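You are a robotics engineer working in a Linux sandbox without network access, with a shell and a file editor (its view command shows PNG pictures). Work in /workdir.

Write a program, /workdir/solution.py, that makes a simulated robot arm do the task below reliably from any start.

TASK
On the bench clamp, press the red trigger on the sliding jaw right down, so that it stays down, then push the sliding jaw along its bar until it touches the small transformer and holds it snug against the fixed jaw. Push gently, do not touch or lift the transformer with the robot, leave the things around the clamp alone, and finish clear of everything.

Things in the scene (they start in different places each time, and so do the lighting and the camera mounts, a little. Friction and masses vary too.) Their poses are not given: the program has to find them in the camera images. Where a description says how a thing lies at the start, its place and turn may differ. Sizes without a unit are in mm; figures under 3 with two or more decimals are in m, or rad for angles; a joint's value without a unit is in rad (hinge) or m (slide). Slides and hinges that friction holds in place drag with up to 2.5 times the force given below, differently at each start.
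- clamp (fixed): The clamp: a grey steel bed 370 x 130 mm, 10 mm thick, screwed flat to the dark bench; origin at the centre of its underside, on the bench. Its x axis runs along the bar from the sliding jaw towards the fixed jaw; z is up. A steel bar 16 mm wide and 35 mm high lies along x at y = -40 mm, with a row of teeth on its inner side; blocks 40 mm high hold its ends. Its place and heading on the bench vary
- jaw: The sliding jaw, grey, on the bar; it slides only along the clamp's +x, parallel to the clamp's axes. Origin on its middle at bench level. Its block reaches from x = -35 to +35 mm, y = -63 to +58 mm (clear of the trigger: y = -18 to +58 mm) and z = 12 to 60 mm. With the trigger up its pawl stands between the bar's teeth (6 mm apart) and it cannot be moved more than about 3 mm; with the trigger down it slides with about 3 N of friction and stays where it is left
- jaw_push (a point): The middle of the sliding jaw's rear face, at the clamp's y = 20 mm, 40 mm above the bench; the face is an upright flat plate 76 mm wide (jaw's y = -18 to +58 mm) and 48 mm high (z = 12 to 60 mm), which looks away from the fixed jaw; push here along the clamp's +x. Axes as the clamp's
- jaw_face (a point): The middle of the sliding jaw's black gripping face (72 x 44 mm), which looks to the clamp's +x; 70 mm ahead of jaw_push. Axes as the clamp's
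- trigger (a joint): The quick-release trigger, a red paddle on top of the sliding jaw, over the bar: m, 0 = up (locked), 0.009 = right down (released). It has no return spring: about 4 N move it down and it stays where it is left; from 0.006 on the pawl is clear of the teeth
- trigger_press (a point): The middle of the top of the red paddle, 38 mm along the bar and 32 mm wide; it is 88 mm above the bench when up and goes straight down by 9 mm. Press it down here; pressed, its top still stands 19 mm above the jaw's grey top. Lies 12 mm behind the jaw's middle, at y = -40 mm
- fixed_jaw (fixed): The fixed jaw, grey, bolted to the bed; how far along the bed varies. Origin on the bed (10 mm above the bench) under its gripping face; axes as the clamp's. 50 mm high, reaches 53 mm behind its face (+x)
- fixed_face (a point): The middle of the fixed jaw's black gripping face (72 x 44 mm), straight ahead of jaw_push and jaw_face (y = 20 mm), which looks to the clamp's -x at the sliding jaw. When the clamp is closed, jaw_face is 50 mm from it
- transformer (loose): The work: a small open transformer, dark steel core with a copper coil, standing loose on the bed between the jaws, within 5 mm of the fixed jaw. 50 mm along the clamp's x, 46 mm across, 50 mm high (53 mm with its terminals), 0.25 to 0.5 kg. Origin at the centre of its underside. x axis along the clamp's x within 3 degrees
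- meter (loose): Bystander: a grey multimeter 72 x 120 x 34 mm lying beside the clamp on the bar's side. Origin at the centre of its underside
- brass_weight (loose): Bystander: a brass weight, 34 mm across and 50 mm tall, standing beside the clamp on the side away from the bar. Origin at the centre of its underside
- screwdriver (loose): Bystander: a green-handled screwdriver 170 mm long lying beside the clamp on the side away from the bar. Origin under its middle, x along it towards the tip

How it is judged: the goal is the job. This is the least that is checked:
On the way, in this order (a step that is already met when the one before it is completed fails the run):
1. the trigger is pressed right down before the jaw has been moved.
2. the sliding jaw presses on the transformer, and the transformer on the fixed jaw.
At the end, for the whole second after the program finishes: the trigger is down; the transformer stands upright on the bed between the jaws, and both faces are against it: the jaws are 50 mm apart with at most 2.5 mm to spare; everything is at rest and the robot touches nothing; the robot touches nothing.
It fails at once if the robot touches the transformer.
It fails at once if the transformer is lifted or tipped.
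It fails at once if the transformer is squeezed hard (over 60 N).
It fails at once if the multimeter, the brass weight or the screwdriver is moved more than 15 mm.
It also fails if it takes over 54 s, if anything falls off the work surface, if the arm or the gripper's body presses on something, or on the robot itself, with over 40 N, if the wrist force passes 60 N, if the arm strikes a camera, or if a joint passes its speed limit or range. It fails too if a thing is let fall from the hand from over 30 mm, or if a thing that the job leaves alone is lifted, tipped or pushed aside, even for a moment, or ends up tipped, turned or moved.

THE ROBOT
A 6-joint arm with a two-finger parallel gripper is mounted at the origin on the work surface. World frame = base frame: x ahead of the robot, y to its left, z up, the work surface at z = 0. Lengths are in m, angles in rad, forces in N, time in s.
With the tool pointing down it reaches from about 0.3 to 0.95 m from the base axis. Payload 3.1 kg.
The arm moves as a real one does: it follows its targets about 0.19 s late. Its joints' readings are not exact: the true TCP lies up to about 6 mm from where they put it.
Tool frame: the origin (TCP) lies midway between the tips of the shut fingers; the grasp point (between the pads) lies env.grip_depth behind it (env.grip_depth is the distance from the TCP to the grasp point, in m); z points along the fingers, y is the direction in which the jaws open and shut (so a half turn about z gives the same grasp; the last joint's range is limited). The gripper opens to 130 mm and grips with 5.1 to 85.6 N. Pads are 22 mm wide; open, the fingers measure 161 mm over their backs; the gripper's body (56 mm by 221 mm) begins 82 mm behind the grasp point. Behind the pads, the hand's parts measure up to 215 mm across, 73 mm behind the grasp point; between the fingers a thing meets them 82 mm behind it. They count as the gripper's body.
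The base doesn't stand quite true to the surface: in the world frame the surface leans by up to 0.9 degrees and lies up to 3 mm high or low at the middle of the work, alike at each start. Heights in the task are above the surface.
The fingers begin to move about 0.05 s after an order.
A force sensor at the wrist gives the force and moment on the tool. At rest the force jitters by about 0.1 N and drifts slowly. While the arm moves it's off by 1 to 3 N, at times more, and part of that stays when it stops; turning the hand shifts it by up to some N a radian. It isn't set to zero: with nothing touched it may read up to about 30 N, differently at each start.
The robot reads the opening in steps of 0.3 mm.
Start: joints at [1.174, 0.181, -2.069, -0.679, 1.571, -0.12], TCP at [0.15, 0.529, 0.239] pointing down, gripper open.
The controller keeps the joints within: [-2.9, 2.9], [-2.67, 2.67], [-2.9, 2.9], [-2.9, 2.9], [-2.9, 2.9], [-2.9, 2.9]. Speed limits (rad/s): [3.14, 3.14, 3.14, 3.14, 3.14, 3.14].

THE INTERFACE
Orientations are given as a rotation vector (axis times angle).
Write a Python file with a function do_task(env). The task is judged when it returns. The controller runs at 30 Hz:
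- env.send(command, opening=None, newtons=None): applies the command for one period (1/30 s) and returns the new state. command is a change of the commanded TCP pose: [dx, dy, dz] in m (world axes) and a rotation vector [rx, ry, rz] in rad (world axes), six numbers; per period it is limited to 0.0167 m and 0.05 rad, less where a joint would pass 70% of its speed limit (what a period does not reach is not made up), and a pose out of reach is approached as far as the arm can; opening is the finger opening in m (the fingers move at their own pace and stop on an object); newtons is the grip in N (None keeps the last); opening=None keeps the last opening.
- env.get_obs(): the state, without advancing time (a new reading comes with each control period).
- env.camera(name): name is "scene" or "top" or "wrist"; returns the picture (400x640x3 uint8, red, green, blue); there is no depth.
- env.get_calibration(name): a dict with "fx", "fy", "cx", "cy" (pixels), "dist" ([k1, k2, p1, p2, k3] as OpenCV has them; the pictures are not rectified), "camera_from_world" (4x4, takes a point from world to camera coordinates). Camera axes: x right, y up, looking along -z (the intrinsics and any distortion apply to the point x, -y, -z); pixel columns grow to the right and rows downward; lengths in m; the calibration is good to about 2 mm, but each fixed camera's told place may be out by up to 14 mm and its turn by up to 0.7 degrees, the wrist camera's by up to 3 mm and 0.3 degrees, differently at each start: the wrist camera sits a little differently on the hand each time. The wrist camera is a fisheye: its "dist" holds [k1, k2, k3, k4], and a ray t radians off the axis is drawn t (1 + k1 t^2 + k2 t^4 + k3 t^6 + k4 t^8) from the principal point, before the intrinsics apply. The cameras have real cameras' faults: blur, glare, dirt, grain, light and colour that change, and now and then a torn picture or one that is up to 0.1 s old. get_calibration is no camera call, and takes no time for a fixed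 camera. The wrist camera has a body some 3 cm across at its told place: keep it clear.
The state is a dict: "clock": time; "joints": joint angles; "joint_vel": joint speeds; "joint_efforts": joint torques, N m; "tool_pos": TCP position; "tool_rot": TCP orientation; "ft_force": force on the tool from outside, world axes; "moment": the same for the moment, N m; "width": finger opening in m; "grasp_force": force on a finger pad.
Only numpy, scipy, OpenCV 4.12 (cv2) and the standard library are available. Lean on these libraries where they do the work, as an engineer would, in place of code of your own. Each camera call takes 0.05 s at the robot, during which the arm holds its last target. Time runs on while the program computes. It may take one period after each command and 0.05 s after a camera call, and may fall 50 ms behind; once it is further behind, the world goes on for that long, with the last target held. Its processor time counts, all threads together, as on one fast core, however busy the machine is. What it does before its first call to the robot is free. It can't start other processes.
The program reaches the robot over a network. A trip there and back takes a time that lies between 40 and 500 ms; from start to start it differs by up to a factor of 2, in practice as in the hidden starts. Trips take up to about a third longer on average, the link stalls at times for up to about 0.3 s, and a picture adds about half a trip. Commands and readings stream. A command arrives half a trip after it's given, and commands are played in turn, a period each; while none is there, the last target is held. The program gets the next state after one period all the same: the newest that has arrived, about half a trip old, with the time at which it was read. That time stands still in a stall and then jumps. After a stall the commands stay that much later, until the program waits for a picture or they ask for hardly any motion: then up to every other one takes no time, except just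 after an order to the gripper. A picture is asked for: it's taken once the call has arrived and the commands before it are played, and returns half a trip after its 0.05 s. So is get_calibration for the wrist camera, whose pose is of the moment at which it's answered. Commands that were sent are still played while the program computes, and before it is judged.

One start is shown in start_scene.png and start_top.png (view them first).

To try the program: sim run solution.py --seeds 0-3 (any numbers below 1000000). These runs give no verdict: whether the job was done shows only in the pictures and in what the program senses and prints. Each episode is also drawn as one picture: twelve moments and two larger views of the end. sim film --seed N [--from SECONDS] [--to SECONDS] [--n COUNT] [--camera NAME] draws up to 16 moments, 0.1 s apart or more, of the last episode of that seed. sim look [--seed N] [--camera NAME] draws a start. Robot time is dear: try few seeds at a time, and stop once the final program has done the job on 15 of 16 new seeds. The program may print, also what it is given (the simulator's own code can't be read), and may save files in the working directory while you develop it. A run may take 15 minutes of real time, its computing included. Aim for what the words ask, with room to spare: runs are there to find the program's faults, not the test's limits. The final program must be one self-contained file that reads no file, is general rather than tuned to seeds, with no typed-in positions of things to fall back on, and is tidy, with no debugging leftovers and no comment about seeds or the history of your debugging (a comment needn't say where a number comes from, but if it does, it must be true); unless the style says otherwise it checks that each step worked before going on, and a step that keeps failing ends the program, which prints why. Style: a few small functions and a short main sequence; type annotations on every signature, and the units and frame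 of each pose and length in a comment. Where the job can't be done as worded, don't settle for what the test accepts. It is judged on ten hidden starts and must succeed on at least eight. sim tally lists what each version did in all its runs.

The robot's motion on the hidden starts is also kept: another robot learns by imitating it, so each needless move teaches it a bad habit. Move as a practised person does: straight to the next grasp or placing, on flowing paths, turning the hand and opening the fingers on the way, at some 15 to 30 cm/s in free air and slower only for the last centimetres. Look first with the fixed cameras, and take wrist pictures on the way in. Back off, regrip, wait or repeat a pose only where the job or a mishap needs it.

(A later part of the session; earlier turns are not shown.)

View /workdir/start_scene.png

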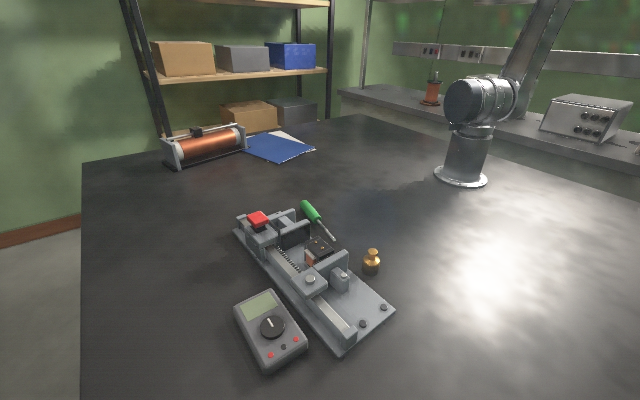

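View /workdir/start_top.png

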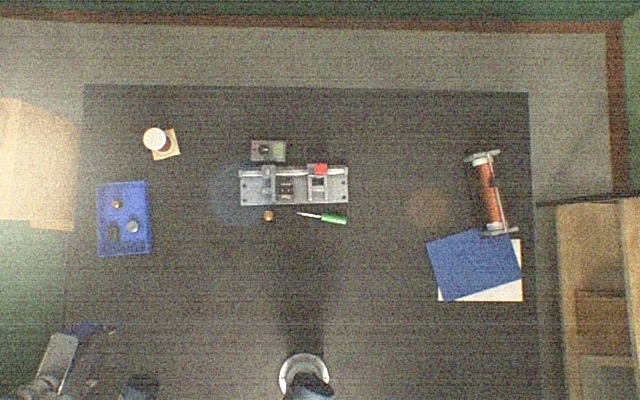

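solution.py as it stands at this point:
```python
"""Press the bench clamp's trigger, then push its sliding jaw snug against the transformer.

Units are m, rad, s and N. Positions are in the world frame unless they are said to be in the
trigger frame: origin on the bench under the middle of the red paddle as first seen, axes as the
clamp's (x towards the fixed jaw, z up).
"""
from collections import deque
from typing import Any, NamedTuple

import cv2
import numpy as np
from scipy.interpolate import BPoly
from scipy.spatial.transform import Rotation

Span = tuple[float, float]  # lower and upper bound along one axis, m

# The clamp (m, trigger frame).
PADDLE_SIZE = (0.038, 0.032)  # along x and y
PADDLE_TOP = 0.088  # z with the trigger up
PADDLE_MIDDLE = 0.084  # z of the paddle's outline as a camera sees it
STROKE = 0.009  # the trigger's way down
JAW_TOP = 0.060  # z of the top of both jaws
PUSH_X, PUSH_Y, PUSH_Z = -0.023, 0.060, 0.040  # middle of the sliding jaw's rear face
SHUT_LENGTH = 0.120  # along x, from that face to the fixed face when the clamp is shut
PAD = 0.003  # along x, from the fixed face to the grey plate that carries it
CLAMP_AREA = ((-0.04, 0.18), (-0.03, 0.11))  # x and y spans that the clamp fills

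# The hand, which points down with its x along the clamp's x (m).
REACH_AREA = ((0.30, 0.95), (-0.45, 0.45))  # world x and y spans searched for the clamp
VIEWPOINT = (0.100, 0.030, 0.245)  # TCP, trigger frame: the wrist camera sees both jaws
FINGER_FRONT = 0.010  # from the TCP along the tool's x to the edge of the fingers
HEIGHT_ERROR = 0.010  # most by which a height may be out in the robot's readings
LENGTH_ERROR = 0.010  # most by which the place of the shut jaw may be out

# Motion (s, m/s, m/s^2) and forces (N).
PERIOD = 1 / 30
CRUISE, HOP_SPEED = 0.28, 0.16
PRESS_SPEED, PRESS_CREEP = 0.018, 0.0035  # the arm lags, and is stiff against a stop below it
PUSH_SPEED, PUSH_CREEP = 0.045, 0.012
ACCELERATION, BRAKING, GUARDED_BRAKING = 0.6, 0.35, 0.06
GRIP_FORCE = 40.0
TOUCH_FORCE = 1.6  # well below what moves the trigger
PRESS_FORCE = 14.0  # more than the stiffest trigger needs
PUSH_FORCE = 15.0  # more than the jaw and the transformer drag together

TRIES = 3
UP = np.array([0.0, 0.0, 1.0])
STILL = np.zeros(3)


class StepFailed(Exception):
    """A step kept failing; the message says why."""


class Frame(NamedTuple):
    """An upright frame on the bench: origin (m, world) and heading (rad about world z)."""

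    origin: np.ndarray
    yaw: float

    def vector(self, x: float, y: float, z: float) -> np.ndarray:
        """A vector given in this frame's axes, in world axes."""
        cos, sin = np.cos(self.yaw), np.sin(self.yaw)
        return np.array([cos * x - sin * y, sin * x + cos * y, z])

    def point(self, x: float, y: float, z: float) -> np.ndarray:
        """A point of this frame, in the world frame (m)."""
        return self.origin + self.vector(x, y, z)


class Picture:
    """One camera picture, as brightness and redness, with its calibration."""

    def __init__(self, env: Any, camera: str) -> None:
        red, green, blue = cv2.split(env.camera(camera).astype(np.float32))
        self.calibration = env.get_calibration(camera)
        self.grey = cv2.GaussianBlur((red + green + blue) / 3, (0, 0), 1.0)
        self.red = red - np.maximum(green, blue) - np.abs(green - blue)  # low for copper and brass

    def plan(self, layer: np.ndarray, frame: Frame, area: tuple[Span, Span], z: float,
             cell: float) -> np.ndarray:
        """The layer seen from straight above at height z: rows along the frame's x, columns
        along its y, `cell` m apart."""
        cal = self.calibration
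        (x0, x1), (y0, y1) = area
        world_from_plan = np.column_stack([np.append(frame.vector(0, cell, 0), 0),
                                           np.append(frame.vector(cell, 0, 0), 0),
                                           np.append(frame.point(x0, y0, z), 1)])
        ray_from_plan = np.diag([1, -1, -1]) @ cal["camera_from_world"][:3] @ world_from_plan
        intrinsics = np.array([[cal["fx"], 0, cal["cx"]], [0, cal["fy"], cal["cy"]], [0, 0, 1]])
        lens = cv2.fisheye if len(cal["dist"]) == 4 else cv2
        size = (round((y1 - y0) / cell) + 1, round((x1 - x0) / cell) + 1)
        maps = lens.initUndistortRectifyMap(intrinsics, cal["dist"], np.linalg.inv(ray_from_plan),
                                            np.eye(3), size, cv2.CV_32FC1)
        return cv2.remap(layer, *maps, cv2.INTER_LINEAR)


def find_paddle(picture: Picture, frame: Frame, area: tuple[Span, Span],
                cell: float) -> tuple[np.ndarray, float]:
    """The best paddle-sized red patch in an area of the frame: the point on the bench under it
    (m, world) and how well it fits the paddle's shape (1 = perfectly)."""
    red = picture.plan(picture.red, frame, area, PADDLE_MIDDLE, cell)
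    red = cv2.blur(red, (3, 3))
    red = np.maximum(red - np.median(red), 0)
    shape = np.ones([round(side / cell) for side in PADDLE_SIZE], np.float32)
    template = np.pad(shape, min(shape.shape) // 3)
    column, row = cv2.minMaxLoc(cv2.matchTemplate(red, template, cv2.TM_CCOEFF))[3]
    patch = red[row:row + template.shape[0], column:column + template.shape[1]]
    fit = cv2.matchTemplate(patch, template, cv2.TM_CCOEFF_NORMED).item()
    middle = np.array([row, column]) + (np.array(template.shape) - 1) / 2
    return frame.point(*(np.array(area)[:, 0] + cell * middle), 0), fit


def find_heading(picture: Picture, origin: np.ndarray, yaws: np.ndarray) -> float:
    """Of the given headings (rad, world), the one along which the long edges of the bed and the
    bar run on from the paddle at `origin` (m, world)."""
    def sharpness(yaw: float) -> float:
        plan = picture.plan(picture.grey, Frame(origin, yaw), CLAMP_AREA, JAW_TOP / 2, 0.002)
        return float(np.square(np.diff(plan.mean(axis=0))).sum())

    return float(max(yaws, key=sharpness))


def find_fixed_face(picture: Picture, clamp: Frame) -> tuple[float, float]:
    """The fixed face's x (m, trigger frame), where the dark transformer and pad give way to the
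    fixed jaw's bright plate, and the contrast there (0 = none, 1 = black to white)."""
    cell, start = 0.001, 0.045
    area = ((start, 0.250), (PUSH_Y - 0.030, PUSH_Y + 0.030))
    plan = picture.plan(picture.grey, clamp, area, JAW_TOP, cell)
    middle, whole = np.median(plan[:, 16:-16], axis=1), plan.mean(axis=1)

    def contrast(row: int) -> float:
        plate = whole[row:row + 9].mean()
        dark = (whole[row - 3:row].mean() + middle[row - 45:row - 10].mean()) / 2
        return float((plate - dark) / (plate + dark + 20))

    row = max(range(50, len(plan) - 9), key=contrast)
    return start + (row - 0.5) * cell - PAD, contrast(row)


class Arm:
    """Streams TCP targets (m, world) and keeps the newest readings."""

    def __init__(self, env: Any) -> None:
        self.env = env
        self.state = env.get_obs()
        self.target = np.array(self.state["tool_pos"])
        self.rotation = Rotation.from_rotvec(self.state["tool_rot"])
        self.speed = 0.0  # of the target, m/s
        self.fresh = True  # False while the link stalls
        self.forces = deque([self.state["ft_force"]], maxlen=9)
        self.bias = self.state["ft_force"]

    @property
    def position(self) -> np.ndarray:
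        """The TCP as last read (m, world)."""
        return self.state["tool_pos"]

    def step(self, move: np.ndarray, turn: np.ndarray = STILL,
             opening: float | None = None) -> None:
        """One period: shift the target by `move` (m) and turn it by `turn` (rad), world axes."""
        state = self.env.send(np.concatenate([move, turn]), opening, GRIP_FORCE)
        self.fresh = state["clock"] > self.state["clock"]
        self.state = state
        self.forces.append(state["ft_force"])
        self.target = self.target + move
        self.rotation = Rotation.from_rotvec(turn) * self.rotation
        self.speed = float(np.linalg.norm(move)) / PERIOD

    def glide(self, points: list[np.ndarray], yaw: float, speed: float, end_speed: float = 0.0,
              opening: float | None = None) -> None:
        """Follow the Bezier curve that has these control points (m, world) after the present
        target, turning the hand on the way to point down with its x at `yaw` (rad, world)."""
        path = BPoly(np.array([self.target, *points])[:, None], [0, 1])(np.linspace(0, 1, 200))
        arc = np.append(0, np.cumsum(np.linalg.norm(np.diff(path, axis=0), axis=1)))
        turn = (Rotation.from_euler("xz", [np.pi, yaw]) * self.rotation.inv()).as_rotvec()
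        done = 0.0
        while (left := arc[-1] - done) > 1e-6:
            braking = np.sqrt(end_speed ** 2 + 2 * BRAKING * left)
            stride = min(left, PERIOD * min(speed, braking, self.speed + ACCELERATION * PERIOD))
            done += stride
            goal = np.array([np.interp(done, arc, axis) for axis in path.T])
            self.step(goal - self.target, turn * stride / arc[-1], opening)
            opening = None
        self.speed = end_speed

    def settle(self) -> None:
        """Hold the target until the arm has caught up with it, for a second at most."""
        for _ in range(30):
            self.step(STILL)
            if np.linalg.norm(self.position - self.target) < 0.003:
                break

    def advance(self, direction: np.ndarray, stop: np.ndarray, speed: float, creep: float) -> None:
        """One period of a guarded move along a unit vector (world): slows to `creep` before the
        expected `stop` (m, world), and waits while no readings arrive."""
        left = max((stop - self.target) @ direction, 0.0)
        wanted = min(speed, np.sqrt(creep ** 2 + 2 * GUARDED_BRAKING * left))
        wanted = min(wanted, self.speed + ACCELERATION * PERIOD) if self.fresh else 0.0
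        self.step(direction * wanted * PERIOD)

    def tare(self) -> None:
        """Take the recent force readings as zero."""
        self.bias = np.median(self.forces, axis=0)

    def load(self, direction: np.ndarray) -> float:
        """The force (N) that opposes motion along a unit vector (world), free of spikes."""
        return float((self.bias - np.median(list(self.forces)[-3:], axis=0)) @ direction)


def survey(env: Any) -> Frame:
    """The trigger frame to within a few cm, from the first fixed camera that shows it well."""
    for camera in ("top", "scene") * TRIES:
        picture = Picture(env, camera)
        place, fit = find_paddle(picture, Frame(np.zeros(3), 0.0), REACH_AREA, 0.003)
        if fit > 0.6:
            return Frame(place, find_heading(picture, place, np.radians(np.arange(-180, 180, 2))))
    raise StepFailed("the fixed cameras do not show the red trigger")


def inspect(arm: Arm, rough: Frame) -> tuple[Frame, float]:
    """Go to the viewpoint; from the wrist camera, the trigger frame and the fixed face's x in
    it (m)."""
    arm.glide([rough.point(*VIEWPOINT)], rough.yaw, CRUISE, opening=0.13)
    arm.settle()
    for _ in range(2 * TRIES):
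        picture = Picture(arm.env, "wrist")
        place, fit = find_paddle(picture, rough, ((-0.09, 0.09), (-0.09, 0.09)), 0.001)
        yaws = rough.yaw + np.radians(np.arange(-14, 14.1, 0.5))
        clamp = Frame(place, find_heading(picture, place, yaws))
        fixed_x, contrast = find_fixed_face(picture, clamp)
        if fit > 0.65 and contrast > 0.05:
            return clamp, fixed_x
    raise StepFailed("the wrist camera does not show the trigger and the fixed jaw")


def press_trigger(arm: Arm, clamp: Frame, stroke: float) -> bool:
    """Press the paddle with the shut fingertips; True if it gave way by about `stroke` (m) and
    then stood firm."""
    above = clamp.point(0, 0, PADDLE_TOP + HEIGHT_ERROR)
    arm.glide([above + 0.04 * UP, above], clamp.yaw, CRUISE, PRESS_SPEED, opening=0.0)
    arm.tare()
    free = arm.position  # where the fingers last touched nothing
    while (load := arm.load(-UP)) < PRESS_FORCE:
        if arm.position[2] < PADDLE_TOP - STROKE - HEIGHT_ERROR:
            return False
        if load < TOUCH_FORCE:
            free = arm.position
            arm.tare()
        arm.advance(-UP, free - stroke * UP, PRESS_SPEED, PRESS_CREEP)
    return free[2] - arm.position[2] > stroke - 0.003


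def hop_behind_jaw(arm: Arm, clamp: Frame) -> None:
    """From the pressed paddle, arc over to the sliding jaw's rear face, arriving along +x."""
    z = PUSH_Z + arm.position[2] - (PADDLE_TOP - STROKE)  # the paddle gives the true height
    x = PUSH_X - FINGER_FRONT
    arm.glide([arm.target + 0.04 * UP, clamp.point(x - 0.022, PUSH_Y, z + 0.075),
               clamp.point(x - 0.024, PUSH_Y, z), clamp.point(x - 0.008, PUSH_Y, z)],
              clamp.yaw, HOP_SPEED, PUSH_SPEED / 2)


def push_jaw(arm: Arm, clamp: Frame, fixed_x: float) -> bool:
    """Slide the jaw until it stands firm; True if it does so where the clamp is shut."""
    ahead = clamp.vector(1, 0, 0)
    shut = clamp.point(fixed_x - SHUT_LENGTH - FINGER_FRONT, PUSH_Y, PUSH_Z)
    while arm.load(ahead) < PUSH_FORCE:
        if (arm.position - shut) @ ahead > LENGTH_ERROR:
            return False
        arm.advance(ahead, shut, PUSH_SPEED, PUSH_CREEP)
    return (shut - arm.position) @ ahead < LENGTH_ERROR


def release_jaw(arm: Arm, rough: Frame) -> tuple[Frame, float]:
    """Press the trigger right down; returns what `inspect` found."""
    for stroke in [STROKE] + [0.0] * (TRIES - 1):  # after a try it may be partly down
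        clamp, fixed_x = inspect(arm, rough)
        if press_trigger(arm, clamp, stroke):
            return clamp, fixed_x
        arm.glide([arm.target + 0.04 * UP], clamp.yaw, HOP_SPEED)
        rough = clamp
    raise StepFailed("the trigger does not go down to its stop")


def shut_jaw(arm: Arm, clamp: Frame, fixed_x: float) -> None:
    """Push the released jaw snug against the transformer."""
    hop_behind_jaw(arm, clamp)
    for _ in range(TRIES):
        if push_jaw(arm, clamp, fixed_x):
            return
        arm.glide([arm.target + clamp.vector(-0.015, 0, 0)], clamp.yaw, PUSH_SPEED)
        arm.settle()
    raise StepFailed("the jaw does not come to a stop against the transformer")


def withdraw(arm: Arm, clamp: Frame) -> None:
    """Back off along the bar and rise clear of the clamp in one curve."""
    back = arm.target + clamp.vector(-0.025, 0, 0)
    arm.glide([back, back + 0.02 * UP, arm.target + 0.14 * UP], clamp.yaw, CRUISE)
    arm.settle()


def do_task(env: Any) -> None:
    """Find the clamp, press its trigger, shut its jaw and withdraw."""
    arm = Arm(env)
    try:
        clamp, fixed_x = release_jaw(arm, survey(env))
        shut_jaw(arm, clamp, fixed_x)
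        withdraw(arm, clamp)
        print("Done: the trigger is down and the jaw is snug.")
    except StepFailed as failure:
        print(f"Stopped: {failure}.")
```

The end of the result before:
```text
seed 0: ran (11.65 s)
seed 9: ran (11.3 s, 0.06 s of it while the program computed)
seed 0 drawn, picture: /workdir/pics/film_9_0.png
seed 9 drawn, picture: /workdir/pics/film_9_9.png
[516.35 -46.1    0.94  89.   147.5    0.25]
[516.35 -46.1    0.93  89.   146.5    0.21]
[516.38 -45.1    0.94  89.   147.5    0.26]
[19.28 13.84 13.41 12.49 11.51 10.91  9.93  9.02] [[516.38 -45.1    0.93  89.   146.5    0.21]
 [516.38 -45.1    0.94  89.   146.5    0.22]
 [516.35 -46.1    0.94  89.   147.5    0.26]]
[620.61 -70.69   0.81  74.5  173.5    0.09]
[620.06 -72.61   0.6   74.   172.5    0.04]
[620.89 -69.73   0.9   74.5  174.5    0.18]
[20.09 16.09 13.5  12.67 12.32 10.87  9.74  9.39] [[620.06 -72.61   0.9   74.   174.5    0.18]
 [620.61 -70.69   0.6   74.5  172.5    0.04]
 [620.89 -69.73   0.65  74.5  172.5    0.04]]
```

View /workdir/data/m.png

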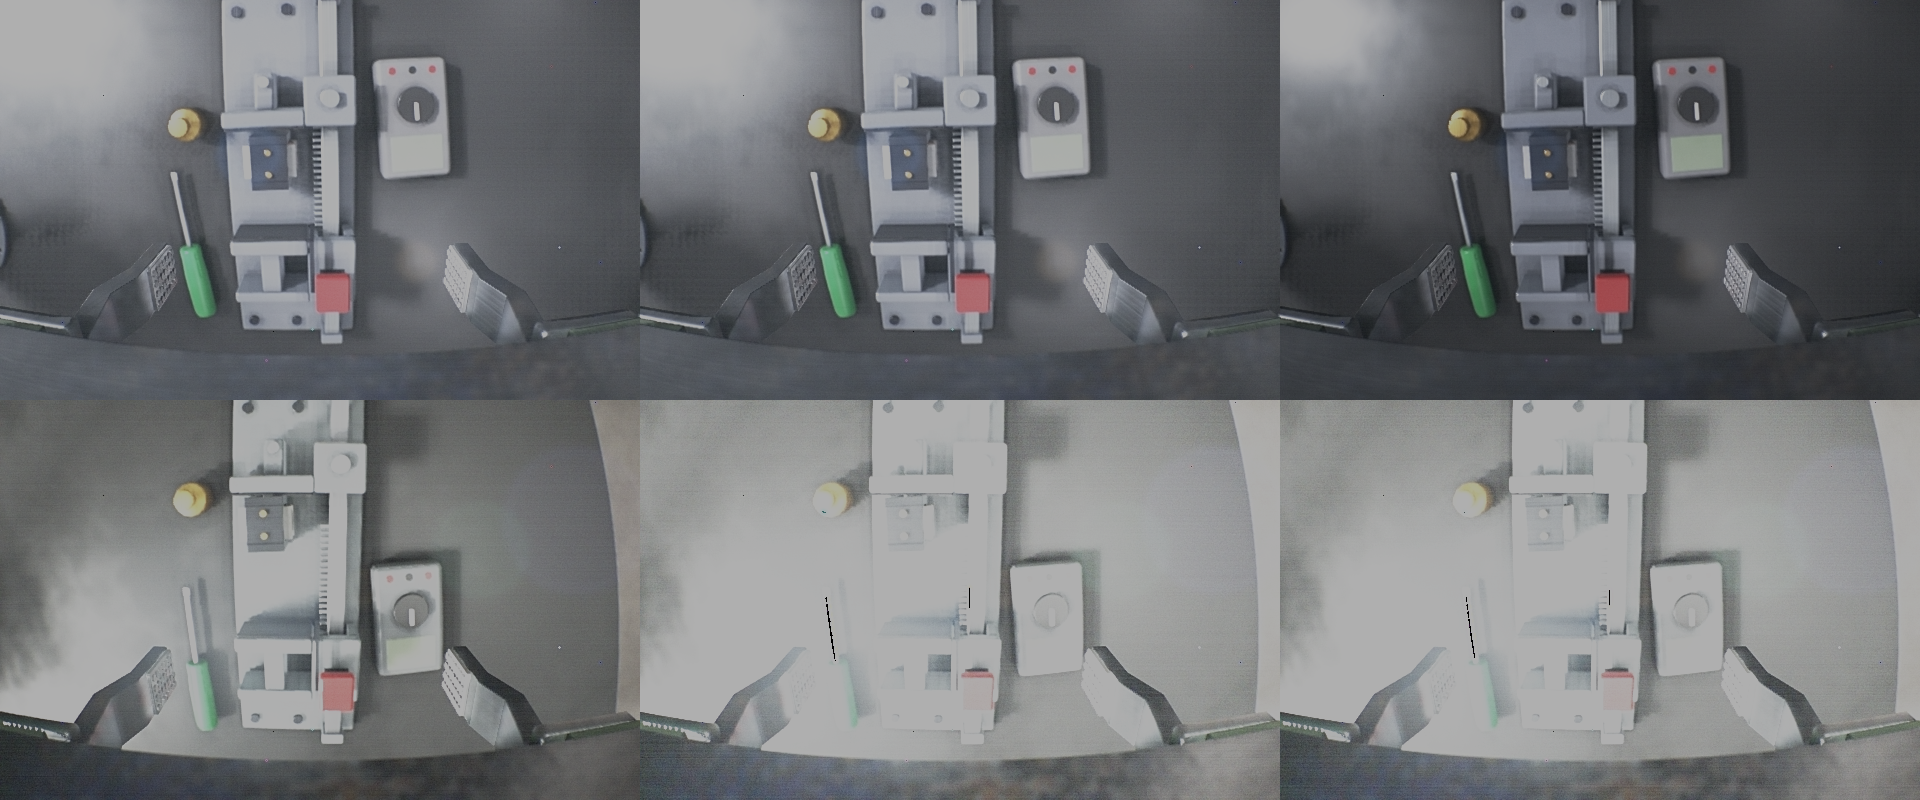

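```bash
cd /workdir; python3 - <<'E'
s=open('solution.py').read()
def rep(a,b):
    global s
    assert s.count(a)==1,a
    s=s.replace(a,b)
rep("TRIES = 3\n","""MIN_FIT, MIN_CONTRAST = 0.6, 0.04  # below these a picture is taken again
PICTURE_TRIES, STEP_TRIES = 20, 3
""")
rep('("top", "scene") * TRIES','("top", "scene") * (PICTURE_TRIES // 2)')
rep("if fit > 0.6:","if fit > MIN_FIT:")
rep("range(2 * TRIES)","range(PICTURE_TRIES)")
rep("fit > 0.65 and contrast > 0.05","fit > MIN_FIT and contrast > MIN_CONTRAST")
rep("[0.0] * (TRIES - 1)","[0.0] * (STEP_TRIES - 1)")
rep("range(TRIES)","range(STEP_TRIES)")
rep("    return free[2] - arm.position[2] > stroke - 0.003\n","""    travel = free[2] - arm.position[2]
    print(f"The trigger gave way by {1000 * travel:.1f} mm.")
    return travel > stroke - 0.003
""")
rep("    return (shut - arm.position) @ ahead < LENGTH_ERROR\n","""    beyond = (arm.position - shut) @ ahead
    print(f"The jaw stands firm {1000 * beyond:+.1f} mm from where the clamp was seen to shut.")
    return beyond > -LENGTH_ERROR
""")
open('solution.py','w').write(s)
E
mkdir -p data/old; mv data/r_* data/old; cat solution.py dev/tail.py > dev/logged.py; sim run dev/logged.py --seeds 1,22,25,44 | grep -v drawn;  python3 dev/an.py data/r_*
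```

View /workdir/data/m.png

```text
seed 1: ran (12.5 s)
  peaks (forces smoothed over 0.04 s; joint_speed as a share of its limit): {'wrist_N': 22.73, 'joint_speed': 0.29}
  printed:
    The trigger gave way by 9.0 mm.
    The jaw stands firm +0.3 mm from where the clamp was seen to shut.
    Done: the trigger is down and the jaw is snug.
    t 11.0
    /workdir/data/r_221140501.pkl
seed 22: ran (13.67 s)
  peaks (forces smoothed over 0.04 s; joint_speed as a share of its limit): {'wrist_N': 37.5, 'joint_speed': 0.3}
  printed:
    The trigger gave way by 8.8 mm.
    The jaw stands firm +1.1 mm from where the clamp was seen to shut.
    Done: the trigger is down and the jaw is snug.
    t 12.2
    /workdir/data/r_221142539.pkl
seed 25: ran (13.89 s)
  peaks (forces smoothed over 0.04 s; joint_speed as a share of its limit): {'wrist_N': 27.85, 'joint_speed': 0.25}
  printed:
    The trigger gave way by 9.0 mm.
    The jaw stands firm +0.4 mm from where the clamp was seen to shut.
    Done: the trigger is down and the jaw is snug.
    t 12.4
    /workdir/data/r_221142129.pkl
seed 44: ran (14.79 s)
  peaks (forces smoothed over 0.04 s; joint_speed as a share of its limit): {'wrist_N': 28.15, 'joint_speed': 0.27}
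  printed:
    The trigger gave way by 9.1 mm.
    The jaw stands firm +1.6 mm from where the clamp was seen to shut.
    Done: the trigger is down and the jaw is snug.
    t 13.3
    /workdir/data/r_221143945.pkl
4 run
221140501 at [532.8  -0. ] yaw 94.0 rough [-7.8 18. ] 0.0 fit [0.83, 0.92] fixed 163 c [0.2]
     top 84.4 stroke 9.5 drag 7.5 peak 23 | touch -36.9 drag 2.7 end-exp 0.3 peak 23 | t [ 2.8  6.3  7.4  9.7 11. ] tries 1,1 stalls [41.7 41.7]
221142129 at [ 600.6 -275. ] yaw 85.5 rough [-6.6 -1. ] 0.5 fit [0.82, 0.9] fixed 182 c [0.28]
     top 86.7 stroke 9.3 drag 5.5 peak 22 | touch -35.1 drag 3.2 end-exp 0.4 peak 28 | t [ 3.8  7.3  8.4 11.2 12.4] tries 1,1 stalls [41.7 41.7]
221142539 at [ 525.1 -106.8] yaw 97.0 rough [-6.1 -4.2] -1.0 fit [0.83, 0.94] fixed 176 c [0.28]
     top 85.3 stroke 9.3 drag 5.3 peak 28 | touch -35.2 drag 3.0 end-exp 1.1 peak 38 | t [ 3.2  7.   8.  10.8 12.2] tries 1,1 stalls [ 33.4 291.6]
221143945 at [ 681.3 -196.3] yaw 107.0 rough [11.7  4.3] 1.0 fit [0.83, 0.93] fixed 196 c [0.31]
     top 86.0 stroke 9.6 drag 8.4 peak 20 | touch -35.1 drag 3.1 end-exp 1.6 peak 29 | t [ 3.8  7.8  8.8 12.  13.3] tries 1,1 stalls [41.7 41.7]
```

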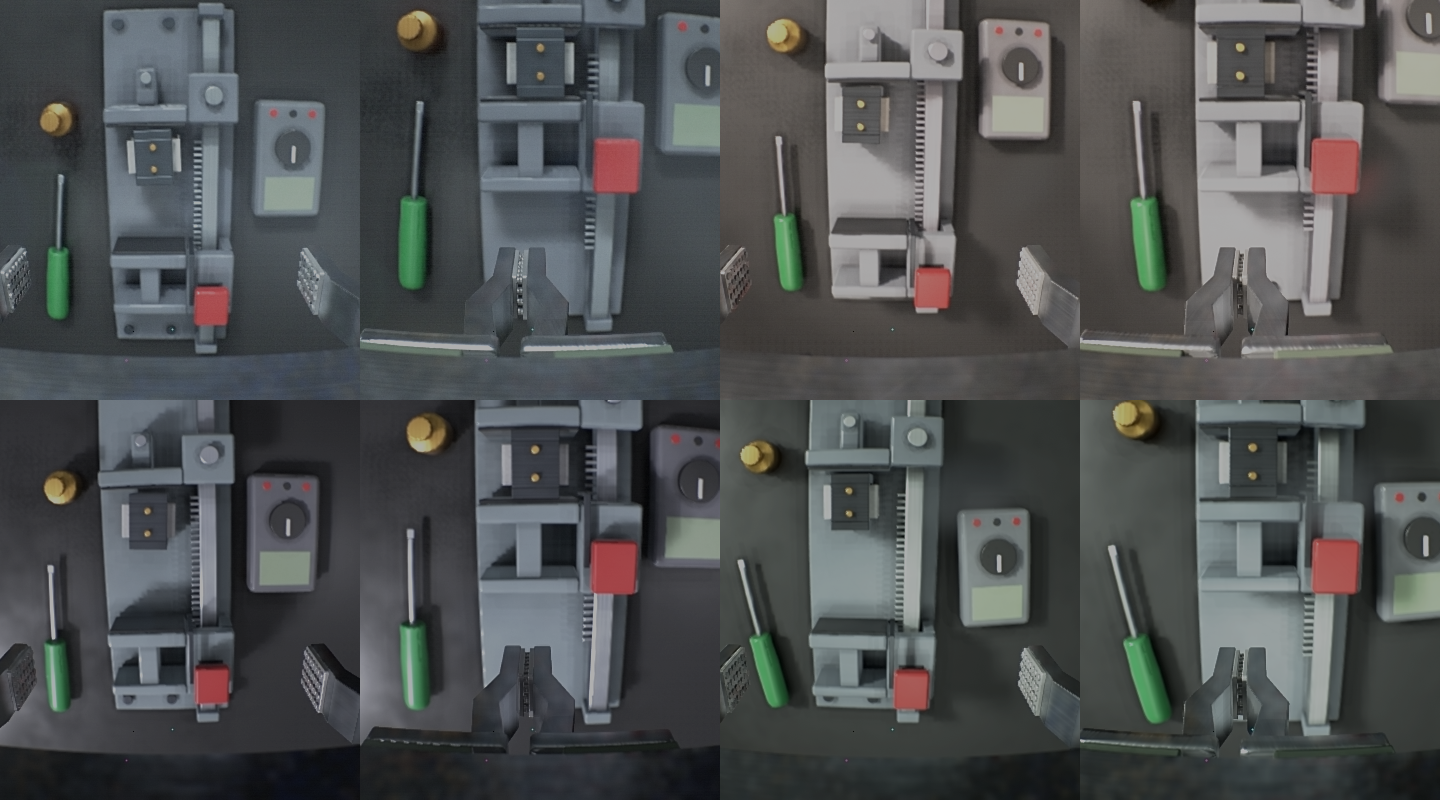

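```bash
cd /workdir; python3 - <<'E'
import pickle,cv2,numpy as np,sys
sys.path[:0]=['.','dev']
import solution as S
np.set_printoptions(precision=1,suppress=True,linewidth=200)
for f,rng in (('221142539',1),('221143945',0)):
    L=pickle.load(open(f'data/r_{f}.pkl','rb')); st=L['steps']; ev={e[0]:e for e in L['ev']}
    c=S.Frame(*ev['inspect'][2][0]); Rm=np.array([c.vector(1,0,0),c.vector(0,1,0),[0,0,1]])
    i0=ev['inspect'][1]; f0=st[i0-1][1]['ft_force']; i3=ev['push_jaw'][1]; i1=ev['press_trigger'][1]
    T=np.array([s[1]['clock'] for s in st]); print([(i,st[i][2],round(x,2)) for i,x in enumerate(np.diff(T)) if x>.06])
    for i in (list(range(i0+30,i1+20,4)) if rng else [])+list(range(i3-45,i3+20,3)):
        p,o,t=st[i]; print(i,t[:5],round(o['clock'],2),Rm@(o['tool_pos']-c.origin)*1000,round(np.linalg.norm(p-st[i-1][0])*30000),Rm@(o['tool_pos']-p)*1000,Rm@(o['ft_force']-f0))
E
```

```text
[(91, 'inspect', np.float64(0.22)), (139, 'press_trigger', np.float64(0.29))]
122 press 4.38 [ 12.3   4.1 135.4] 87 [11.6  3.8 30. ] [-1.1 -0.7 -0.3]
126 press 4.52 [  4.4   1.5 117.9] 35 [ 4.4  1.5 19.8] [ 0.5 -0.4 -0.2]
130 press 4.65 [  0.9   0.5 105.7] 4 [0.9 0.5 8.1] [-0.1 -0.4 -0.1]
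134 press 4.69 [  0.6   0.5 103.2] 0 [0.6 0.5 7.1] [-0.5 -0.5 -0.5]
138 press 4.69 [  0.6   0.5 103.2] 0 [0.6 0.5 7.1] [-0.5 -0.5 -0.5]
142 press 5.05 [ 0.4  0.4 98.2] 18 [0.4 0.4 3.3] [-0.2 -0.3  0.2]
146 press 5.18 [ 0.5  0.4 97.4] 18 [0.5 0.4 4.9] [ 0.1  0.  -0.3]
150 press 5.32 [ 0.5  0.4 96.5] 18 [0.5 0.4 6.4] [ 0.1 -0.3 -0.2]
154 press 5.45 [ 0.6  0.5 94.5] 17 [0.6 0.5 6.7] [-0.2 -0.2  0.4]
158 press 5.58 [ 0.6  0.5 92.2] 17 [0.6 0.5 6.7] [-0.1 -0.1  0.4]
162 press 5.72 [ 0.6  0.5 89.8] 17 [0.6 0.5 6.6] [-0.6 -0.   0.2]
166 press 5.85 [ 0.6  0.5 87.6] 17 [0.6 0.5 6.6] [-0.6 -0.3 -0.1]
170 press 5.98 [ 0.8  0.5 85.3] 17 [0.8 0.5 6.7] [-0.2  0.2  0.7]
174 press 6.12 [ 0.7  0.4 83.4] 12 [0.7 0.4 6.7] [0.4 2.9 5.1]
178 press 6.25 [ 0.7  0.4 81. ] 4 [0.7 0.4 5.2] [0.3 2.4 4.8]
182 press 6.38 [ 0.7  0.4 78.7] 4 [0.7 0.4 3.4] [-0.3  2.6  4.4]
186 press 6.52 [ 0.7  0.4 77.1] 4 [0.7 0.4 2.3] [-0.2  2.6  4.8]
190 press 6.65 [ 0.7  0.4 76.3] 4 [0.7 0.4 1.9] [-0.9  2.3  4.7]
194 press 6.78 [ 0.6  0.3 76.2] 4 [0.6 0.3 2.3] [ 0.4  6.4 11.1]
198 press 6.92 [ 0.6  0.3 76.1] 4 [0.6 0.3 2.7] [ 1.5  9.1 16.1]
202 hop_b 7.05 [ 0.6  0.2 76.1] 83 [ 1.3 -0.6 -4.4] [ 2.6 12.  20.5]
206 hop_b 7.18 [ 0.4  0.1 76. ] 160 [  8.6  -8.8 -17.6] [ 2.4 13.8 23.6]
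210 hop_b 7.32 [ 1.2  0.9 76.4] 160 [ 23.4 -23.3 -20.3] [-0.9 -1.4  0.1]
214 hop_b 7.45 [ 1.5  3.9 84.4] 160 [ 36.9 -35.   -4.5] [ 1.2  0.1 -1.2]
218 hop_b 7.58 [-11.1  13.5  94.2] 160 [ 33.7 -36.8  20.5] [0.6 0.1 0.6]
269 push_ 9.28 [ 2.4 60.4 37. ] 45 [-15.    0.4  -0.1] [-3.9 -0.1  2.6]
272 push_ 9.38 [ 7.  60.5 37. ] 45 [-14.9   0.5  -0.1] [-3.7 -1.4  0.4]
275 push_ 9.48 [11.6 60.5 37. ] 45 [-14.8   0.5  -0.1] [-3.3 -2.9 -2. ]
278 push_ 9.58 [16.1 60.6 37.1] 45 [-14.8   0.6  -0.1] [-3.8 -1.4 -2. ]
281 push_ 9.68 [20.6 60.7 37.2] 39 [-14.5   0.7   0. ] [-3.1 -1.4 -2.9]
284 push_ 9.78 [25.  60.8 37.3] 33 [-13.6   0.8   0.1] [-3.8 -0.7 -2.8]
287 push_ 9.88 [29.5 60.8 37.3] 27 [-12.    0.8   0.2] [-3.5 -0.6 -2.5]
290 push_ 9.98 [33.7 60.8 37.4] 21 [-10.1   0.8   0.2] [-3.6 -0.3 -2.6]
293 push_ 10.08 [37.5 60.8 37.4] 14 [-7.9  0.8  0.3] [-3.  -0.2 -3. ]
296 push_ 10.18 [40.7 60.8 37.4] 12 [-6.   0.8  0.3] [-2.6  0.9 -2. ]
299 push_ 10.28 [43.1 60.8 37.4] 12 [-4.7  0.8  0.3] [-4.2  1.  -3.3]
302 push_ 10.38 [45.1 60.8 37.4] 12 [-3.9  0.8  0.3] [-4.2  0.9 -3.8]
305 push_ 10.48 [46.5 60.8 37.5] 12 [-3.7  0.8  0.4] [-5.7  1.  -4.8]
308 push_ 10.58 [46.5 60.8 37.6] 12 [-4.9  0.8  0.4] [-10.5  -1.1  -9.7]
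311 push_ 10.68 [46.6 60.8 37.6] 12 [-6.1  0.8  0.5] [-14.2  -3.1 -15.1]
314 withd 10.78 [46.6 60.8 37.7] 32 [-5.8  0.8  0.6] [-18.1  -3.9 -17.4]
317 withd 10.88 [46.6 60.9 37.8] 92 [ 1.3  0.9 -0.4] [-22.   -5.6 -22. ]
320 withd 10.98 [46.6 60.9 37.9] 150 [10.   0.9 -9.5] [-26.   -7.2 -25.9]
323 withd 11.08 [46.6 60.9 37.9] 210 [ 11.8   0.9 -28.3] [-25.7  -7.6 -26.4]
326 withd 11.18 [46.5 61.  38.7] 260 [  9.3   1.  -52. ] [-6.7 -1.  -7.7]
329 withd 11.28 [44.8 60.6 44.6] 224 [  3.8   0.6 -69.4] [-0.6 -0.6 -1.1]
332 withd 11.38 [40.4 60.7 58.4] 188 [ -4.3   0.7 -75.3] [ 0.2 -1.  -0.8]
[(110, 'inspect', np.float64(0.24))]
305 push_ 10.52 [25.3 60.2 38. ] 45 [-10.1   0.2   0.5] [-2.7  0.9 -2. ]
308 push_ 10.62 [30.1 60.2 38. ] 45 [-9.8  0.2  0.5] [-2.8  1.3 -1.6]
311 push_ 10.72 [34.6 60.2 38. ] 45 [-9.8  0.2  0.6] [-3.2  0.5 -1.8]
314 push_ 10.82 [39.1 60.2 38. ] 45 [-9.8  0.2  0.6] [-3.1  1.  -2.5]
317 push_ 10.92 [43.2 60.2 38. ] 42 [-10.1   0.2   0.6] [-3.3  0.3 -1.9]
320 push_ 11.03 [48.1 60.2 38. ] 36 [-9.   0.2  0.6] [-3.5  0.6 -1.4]
323 push_ 11.12 [52.5 60.2 38. ] 30 [-7.8  0.2  0.6] [-3.2  0.8 -2.8]
326 push_ 11.22 [56.4 60.2 38. ] 24 [-6.4  0.2  0.6] [-3.   0.8 -2.1]
329 push_ 11.32 [59.9 60.2 38. ] 17 [-4.9  0.2  0.6] [-2.8  0.9 -2.3]
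332 push_ 11.43 [62.6 60.2 38. ] 12 [-3.5  0.2  0.6] [-3.2  0.2 -2.1]
335 push_ 11.52 [64.6 60.2 38. ] 12 [-2.7  0.2  0.6] [-3.1 -0.4 -2.6]
338 push_ 11.62 [66.4 60.2 38. ] 12 [-2.2  0.2  0.6] [-3.2 -0.2 -2.9]
341 push_ 11.72 [67.1 60.2 38.1] 12 [-2.6  0.2  0.6] [-7.7 -1.8 -5.8]
344 push_ 11.82 [67.1 60.3 38.3] 12 [-3.8  0.3  0.8] [-11.5  -3.7  -8.4]
347 push_ 11.93 [67.1 60.4 38.4] 12 [-5.   0.4  1. ] [-14.8  -5.4 -10.8]
350 withd 12.03 [67.1 60.5 38.6] 32 [-4.7  0.5  1.2] [-18.4  -6.9 -13.2]
353 withd 12.12 [67.2 60.5 38.8] 92 [2.4 0.5 0.2] [-21.9  -8.9 -16. ]
356 withd 12.22 [67.1 60.5 38.8] 150 [11.1  0.5 -8.9] [-21.2  -9.  -16.3]
359 withd 12.32 [67.  60.7 39.1] 210 [ 12.8   0.7 -27.4] [-2.3 -0.5 -2.2]
362 withd 12.42 [65.  60.1 44.7] 260 [  8.3   0.1 -46.3] [ 0.3  0.6 -1.3]
365 withd 12.53 [60.3 60.2 61. ] 224 [ -0.2   0.2 -53.3] [ 0.9 -0.5 -0.5]
368 withd 12.62 [60.  60.  82.2] 188 [ -4.1  -0.  -51.8] [0.1 0.1 1.5]
```

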